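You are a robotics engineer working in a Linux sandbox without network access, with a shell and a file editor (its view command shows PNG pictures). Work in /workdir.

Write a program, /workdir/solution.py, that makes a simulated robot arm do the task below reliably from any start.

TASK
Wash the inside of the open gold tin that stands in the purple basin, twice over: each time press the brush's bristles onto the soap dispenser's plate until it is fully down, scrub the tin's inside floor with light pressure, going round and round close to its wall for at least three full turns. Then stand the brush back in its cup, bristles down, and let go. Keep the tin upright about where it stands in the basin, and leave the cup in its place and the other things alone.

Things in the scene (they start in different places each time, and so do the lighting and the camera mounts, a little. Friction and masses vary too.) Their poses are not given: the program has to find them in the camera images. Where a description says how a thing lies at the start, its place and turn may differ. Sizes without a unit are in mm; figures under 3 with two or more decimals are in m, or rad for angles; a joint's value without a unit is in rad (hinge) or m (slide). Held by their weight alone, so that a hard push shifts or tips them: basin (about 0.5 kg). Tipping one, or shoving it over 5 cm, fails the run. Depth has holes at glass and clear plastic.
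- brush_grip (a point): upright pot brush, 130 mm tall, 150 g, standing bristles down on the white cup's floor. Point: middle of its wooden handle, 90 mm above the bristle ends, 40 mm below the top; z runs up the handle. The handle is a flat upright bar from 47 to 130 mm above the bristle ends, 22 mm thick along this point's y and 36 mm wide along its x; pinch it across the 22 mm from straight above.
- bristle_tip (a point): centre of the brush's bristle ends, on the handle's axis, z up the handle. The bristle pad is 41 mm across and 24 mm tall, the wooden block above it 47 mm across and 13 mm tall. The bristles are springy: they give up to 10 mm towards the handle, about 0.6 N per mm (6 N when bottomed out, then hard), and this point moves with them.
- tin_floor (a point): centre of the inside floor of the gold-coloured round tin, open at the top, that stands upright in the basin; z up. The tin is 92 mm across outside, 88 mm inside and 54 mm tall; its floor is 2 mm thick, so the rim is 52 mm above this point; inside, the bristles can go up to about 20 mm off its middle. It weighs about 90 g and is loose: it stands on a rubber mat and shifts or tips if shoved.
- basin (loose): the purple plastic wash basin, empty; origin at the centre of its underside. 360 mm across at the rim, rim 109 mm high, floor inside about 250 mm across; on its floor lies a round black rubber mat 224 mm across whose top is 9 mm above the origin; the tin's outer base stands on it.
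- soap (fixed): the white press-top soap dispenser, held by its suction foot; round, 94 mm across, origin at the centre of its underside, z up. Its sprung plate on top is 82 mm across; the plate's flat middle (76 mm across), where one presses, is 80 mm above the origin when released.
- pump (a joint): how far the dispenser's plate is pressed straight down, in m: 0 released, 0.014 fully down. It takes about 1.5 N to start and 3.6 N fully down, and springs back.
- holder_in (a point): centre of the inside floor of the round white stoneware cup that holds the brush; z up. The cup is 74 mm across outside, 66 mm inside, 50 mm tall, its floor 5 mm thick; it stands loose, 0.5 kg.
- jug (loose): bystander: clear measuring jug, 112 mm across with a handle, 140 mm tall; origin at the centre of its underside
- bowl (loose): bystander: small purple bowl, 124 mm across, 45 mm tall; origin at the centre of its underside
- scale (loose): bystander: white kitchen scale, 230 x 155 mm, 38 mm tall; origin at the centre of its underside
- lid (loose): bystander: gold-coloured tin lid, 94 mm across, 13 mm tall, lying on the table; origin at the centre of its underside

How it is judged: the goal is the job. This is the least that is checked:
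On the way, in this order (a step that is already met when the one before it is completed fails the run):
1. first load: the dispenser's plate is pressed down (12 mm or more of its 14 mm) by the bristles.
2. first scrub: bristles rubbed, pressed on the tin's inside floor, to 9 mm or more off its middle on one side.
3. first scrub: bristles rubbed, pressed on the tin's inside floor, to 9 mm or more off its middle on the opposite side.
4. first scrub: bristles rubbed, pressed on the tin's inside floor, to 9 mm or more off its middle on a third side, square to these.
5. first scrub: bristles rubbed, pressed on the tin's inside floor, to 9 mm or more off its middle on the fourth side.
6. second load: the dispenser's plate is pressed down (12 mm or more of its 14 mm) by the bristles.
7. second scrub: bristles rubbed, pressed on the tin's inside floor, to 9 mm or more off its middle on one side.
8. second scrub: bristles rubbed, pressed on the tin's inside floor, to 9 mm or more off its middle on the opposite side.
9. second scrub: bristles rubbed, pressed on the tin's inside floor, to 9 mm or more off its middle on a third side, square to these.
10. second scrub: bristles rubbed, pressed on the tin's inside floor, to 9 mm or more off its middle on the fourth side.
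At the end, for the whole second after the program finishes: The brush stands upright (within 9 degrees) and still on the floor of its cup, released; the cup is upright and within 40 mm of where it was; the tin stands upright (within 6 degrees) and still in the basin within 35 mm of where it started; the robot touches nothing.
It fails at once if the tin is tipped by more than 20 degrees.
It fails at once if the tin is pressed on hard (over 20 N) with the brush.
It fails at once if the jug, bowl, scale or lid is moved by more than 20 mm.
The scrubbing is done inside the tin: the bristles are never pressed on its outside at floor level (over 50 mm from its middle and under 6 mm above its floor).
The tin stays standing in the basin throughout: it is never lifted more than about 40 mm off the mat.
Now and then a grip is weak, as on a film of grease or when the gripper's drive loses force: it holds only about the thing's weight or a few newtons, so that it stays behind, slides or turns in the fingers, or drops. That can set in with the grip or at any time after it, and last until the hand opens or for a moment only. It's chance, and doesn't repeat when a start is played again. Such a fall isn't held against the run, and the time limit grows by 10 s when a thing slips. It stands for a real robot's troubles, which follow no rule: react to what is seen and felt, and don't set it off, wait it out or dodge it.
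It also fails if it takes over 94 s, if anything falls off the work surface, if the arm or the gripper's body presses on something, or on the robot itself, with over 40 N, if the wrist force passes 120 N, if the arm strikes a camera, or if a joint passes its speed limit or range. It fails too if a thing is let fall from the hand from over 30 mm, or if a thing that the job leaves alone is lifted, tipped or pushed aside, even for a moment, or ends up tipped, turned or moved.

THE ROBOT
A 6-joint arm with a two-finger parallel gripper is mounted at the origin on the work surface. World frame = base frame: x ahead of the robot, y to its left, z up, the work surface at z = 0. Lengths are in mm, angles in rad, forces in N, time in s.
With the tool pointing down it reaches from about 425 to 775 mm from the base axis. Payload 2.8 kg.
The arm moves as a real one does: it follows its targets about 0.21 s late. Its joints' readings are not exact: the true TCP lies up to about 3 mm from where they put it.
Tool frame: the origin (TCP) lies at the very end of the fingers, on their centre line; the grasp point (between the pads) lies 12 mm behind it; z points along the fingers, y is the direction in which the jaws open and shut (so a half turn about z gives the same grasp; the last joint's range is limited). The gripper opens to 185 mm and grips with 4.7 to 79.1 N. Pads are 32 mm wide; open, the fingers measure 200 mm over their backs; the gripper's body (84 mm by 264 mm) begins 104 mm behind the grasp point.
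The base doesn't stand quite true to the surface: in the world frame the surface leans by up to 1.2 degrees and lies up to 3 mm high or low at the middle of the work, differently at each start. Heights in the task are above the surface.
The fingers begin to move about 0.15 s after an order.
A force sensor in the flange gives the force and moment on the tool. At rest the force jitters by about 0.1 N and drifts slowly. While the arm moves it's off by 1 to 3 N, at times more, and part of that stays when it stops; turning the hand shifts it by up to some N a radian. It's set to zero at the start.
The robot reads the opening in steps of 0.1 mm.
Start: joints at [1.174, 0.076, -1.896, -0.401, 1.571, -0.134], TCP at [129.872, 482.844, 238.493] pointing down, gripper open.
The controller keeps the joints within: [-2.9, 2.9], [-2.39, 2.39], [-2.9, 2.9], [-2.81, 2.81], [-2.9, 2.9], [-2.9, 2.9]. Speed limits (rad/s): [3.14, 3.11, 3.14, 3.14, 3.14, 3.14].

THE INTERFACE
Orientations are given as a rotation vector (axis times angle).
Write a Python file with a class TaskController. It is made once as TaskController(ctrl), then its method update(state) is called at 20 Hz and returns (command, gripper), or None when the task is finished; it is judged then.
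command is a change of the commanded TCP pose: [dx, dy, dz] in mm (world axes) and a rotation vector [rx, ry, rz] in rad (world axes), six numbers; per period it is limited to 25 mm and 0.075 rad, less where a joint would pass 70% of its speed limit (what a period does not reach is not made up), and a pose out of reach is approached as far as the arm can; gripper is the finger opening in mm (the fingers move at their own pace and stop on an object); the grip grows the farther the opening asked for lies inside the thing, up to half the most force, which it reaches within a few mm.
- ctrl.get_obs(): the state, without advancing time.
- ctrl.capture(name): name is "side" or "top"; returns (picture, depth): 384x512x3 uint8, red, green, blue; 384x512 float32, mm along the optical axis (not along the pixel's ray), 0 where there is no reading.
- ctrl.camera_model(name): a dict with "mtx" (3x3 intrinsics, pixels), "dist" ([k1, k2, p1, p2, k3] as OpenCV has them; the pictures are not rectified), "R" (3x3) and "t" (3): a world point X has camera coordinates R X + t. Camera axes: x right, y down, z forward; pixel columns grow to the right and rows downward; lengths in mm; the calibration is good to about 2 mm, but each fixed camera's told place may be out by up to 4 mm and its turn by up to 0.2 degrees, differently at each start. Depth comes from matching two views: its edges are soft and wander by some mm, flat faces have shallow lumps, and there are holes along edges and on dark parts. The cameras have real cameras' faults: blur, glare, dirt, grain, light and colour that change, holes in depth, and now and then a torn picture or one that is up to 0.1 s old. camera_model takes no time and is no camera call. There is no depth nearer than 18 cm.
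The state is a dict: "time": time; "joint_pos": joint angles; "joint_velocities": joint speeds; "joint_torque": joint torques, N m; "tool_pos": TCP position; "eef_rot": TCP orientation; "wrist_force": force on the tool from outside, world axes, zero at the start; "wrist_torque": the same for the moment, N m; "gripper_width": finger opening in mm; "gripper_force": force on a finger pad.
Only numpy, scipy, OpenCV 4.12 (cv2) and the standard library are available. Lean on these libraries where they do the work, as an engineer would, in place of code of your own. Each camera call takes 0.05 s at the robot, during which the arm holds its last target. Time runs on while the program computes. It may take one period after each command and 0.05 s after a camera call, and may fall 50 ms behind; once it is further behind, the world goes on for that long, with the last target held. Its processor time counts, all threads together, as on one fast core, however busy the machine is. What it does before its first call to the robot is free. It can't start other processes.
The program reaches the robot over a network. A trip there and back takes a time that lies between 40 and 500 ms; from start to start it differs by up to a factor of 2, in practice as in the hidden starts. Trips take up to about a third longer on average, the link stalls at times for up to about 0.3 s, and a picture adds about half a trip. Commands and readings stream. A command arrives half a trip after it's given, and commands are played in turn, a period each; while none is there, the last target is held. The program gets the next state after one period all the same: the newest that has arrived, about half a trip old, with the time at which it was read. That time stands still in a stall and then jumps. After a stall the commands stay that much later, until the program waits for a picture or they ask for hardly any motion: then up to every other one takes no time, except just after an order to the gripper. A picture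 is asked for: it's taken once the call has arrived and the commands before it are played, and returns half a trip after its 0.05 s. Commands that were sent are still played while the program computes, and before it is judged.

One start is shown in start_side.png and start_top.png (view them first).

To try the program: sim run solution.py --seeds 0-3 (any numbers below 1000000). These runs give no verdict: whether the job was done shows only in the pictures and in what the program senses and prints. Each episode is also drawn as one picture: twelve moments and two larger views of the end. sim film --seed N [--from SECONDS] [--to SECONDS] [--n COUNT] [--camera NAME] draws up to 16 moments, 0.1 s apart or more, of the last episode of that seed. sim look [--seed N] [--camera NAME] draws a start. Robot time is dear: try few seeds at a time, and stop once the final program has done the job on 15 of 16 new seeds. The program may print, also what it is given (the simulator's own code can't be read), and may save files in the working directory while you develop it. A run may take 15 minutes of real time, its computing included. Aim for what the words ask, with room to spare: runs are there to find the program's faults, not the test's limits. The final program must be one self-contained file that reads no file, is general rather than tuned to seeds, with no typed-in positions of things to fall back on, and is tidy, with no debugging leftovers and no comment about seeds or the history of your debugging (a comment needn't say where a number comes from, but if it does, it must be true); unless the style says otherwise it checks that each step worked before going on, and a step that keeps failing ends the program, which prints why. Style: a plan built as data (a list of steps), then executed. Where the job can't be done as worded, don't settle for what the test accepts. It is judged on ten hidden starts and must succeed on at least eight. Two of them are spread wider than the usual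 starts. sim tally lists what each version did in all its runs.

View /workdir/start_side.png

View /workdir/start_top.png

```bash
cd /workdir; ls -la; sim --help; sim run --help; sim look --help; python3 -c "import matplotlib; print(matplotlib.__version__)"; nproc
```

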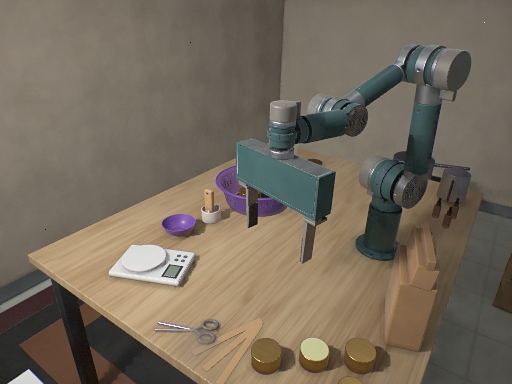

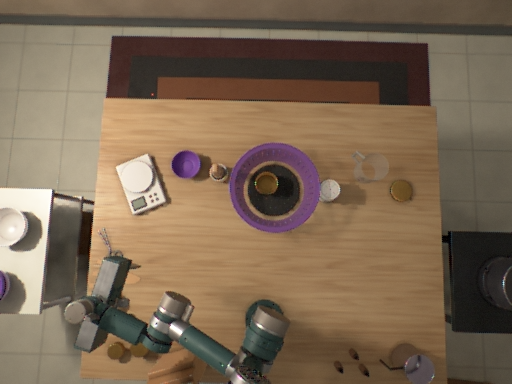

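```text
total 508
drwxr-xr-x  3 agent agent   4096 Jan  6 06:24 .
drwxr-xr-x 23 root  root    4096 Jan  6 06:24 ..
drwxr-xr-x  2 agent agent   4096 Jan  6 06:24 pics
-rw-r--r--  1 agent agent 255534 Jan  1  1970 start_side.png
-rw-r--r--  1 agent agent 247127 Jan  1  1970 start_top.png
usage: sim [-h] {run,look,film,tally} ...

positional arguments:
  {run,look,film,tally}

options:
  -h, --help            show this help message and exit
usage: sim run [-h] [--seeds SEEDS] [--film] program

positional arguments:
  program

options:
  -h, --help     show this help message and exit
  --seeds SEEDS
  --film
usage: sim look [-h] [--seed SEED] [--camera CAMERA]

options:
  -h, --help       show this help message and exit
  --seed SEED
  --camera CAMERA
4
Traceback (most recent call last):
  File "<string>", line 1, in <module>
    import matplotlib; print(matplotlib.__version__)
    ^^^^^^^^^^^^^^^^^
ModuleNotFoundError: No module named 'matplotlib'
```

```bash
cd /workdir; mkdir -p dev data; cat > dev/grab.py <<'E'
import numpy as np, pickle, time, os, glob
class TaskController:
    def __init__(s, ctrl):
        s.c=ctrl
        d={'obs':ctrl.get_obs()}
        for n in ('top','side'):
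            d[n+'_m']=ctrl.camera_model(n); d[n]=[]
        ts=[]
        for n in ('top',)*4+('side',)*2:
            d[n].append(ctrl.capture(n)); ts.append(ctrl.get_obs()['time'])
        k=len(glob.glob('/workdir/data/g*.pkl'))
        pickle.dump(d,open('/workdir/data/g%02d.pkl'%k,'wb'))
        print(k,ts)
        if k==0: print(d['obs'],d['top_m'],d['side_m'])
    def update(s,st): return None
E
sim run dev/grab.py --seeds 0-3; ls data pics; sim tally; sim film --help
```

```text
seed 0: ran (2.04 s)
  peaks (forces smoothed over 0.04 s; joint_speed as a share of its limit): {'wrist_N': 0.02, 'joint_speed': 0.0}
  printed:
    1 [0.1, 0.2083, 0.35, 0.475, 0.5917, 0.7167]
seed 1: ran (2.2 s)
  peaks (forces smoothed over 0.04 s; joint_speed as a share of its limit): {'wrist_N': 0.15, 'joint_speed': 0.0}
  printed:
    3 [0.1167, 0.2667, 0.4083, 0.55, 0.7167, 0.8667]
seed 2: ran (2.39 s)
  peaks (forces smoothed over 0.04 s; joint_speed as a share of its limit): {'wrist_N': 0.15, 'joint_speed': 0.0}
  printed:
    2 [0.2333, 0.4, 0.5583, 0.7167, 0.8917, 1.0583]
seed 3: ran (2.01 s)
  peaks (forces smoothed over 0.04 s; joint_speed as a share of its limit): {'wrist_N': 0.02, 'joint_speed': 0.0}
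  printed:
    0 [0.0917, 0.2167, 0.325, 0.4417, 0.5667, 0.6917]
    {'time': 0.0, 'joint_pos': array([ 1.174     ,  0.07676542, -1.89646202, -0.40047253,  1.57083705,
           -0.13400093]), 'joint_velocities': array([-5.26713332e-04,  5.72106958e-04,  2.35486653e-04,  6.23997796e-04,
            1.03654388e-05, -4.71066396e-04]), 'joint_torque': array([ 3.98460020e-01, -2.81766640e+01,  1.80124193e+01, -5.38407075e+00,
            4.00413086e-02, -5.62842341e-03]), 'tool_pos': array([129.67065841, 482.39001528, 237.69821297]), 'eef_rot': array([ 2.49259994,  1.91066766, -0.00270085]), 'wrist_force': array([0., 0., 0.]), 'wrist_torque': array([-0.00524687,  0.0008218 ,  0.00399982]), 'gripper_force': 0.0, 'gripper_width': 184.62800000000001} {'mtx': array([[345.69066667,   0.        , 259.22266667],
           [  0.        , 345.25333333, 191.72933333],
           [  0.        ,   0.        ,   1.        ]]), 'dist': array([-0.0562 ,  0.06441,  0.0006 ,  0.00081, -0.02084]), 'R': array([[ 0.02339274, -0.99965876, -0.01162474],
           [-0.99108408, -0.02166332, -0.13146499],
           [ 0.1311683 ,  0.01459642, -0.99125265]]), 't': array([  22.35458404,  501.69585139, 1418.34438513])} {'mtx': array([[368.848     ,   0.        , 257.58      ],
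           [  0.        , 368.73066667, 191.24933333],
           [  0.        ,   0.        ,   1.        ]]), 'dist': array([ 7.630e-03, -4.988e-02, -9.000e-05, -4.700e-04,  3.309e-02]), 'R': array([[-0.83418267, -0.5514154 , -0.00896264],
           [-0.22424369,  0.35399441, -0.90796626],
           [ 0.5038393 , -0.7553999 , -0.41894743]]), 't': array([ 419.14789682,  200.50410862, 1321.67359434])}
4 run
data:
g00.pkl
g01.pkl
g02.pkl
g03.pkl

pics:
version 1, dev/grab.py: 4 runs, on seeds 0-3; peak wrist force 0 N, highest fall 0 mm, largest shift of a thing to be left alone 0 mm
The program as it stands hasn't run.
usage: sim film [-h] [--seed SEED] [--from START] [--to STOP] [--n N]
                [--camera CAMERA]

options:
  -h, --help       show this help message and exit
  --seed SEED
  --from START
  --to STOP
  --n N
  --camera CAMERA
```

```bash
cd /workdir; cat > dev/view.py <<'E'
import pickle,sys,cv2,numpy as np
for f in sys.argv[1:]:
    d=pickle.load(open(f,'rb'))
    rows=[]
    im,dp=d['top'][0]; m=d['top_m']
    print(f,-m['R'].T@m['t'], -d['side_m']['R'].T@d['side_m']['t'])
    v,u=np.mgrid[:384,:512]
    r=cv2.undistortPoints(np.stack([u,v],-1).reshape(-1,1,2).astype(float),m['mtx'],m['dist']).reshape(384,512,2)
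    P=(np.dstack([r*dp[...,None],dp])-m['t'])@m['R']
    z=cv2.applyColorMap(np.clip((P[...,2]+10)*255/160,0,255).astype(np.uint8),cv2.COLORMAP_TURBO); z[dp==0]=0
    c=lambda a,i:cv2.resize(a[120:260,140:400],None,fx=6,fy=6,interpolation=i)
    cv2.imwrite(f.replace('.pkl','.png'),np.vstack([c(im[...,::-1],cv2.INTER_CUBIC),c(z,cv2.INTER_NEAREST)]))
E
python3 dev/view.py data/g0*.pkl; for s in 4 5 6 7 8 9; do sim look --seed $s --camera top; done; ls pics
```

View /workdir/data/g00.png

View /workdir/data/g01.png

```text
data/g00.pkl [ 310.65801166   12.51260328 1472.15294182] [-271.30340906 1158.53937557  739.51938612]
data/g01.pkl [ 332.54273619   -5.98258976 1453.67208785] [-235.84152848 1132.4319965   766.27460567]
data/g02.pkl [ 320.42957907   16.6137507  1477.92788626] [-243.23636968 1146.59189443  800.4868872 ]
data/g03.pkl [ 340.570461     21.31739331 1477.27476563] [-224.17041077 1156.61182927  777.01072726]
picture: /workdir/pics/look_1.png
picture: /workdir/pics/look_2.png
picture: /workdir/pics/look_3.png
picture: /workdir/pics/look_4.png
picture: /workdir/pics/look_5.png
picture: /workdir/pics/look_6.png
look_1.png
look_2.png
look_3.png
look_4.png
look_5.png
look_6.png
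```

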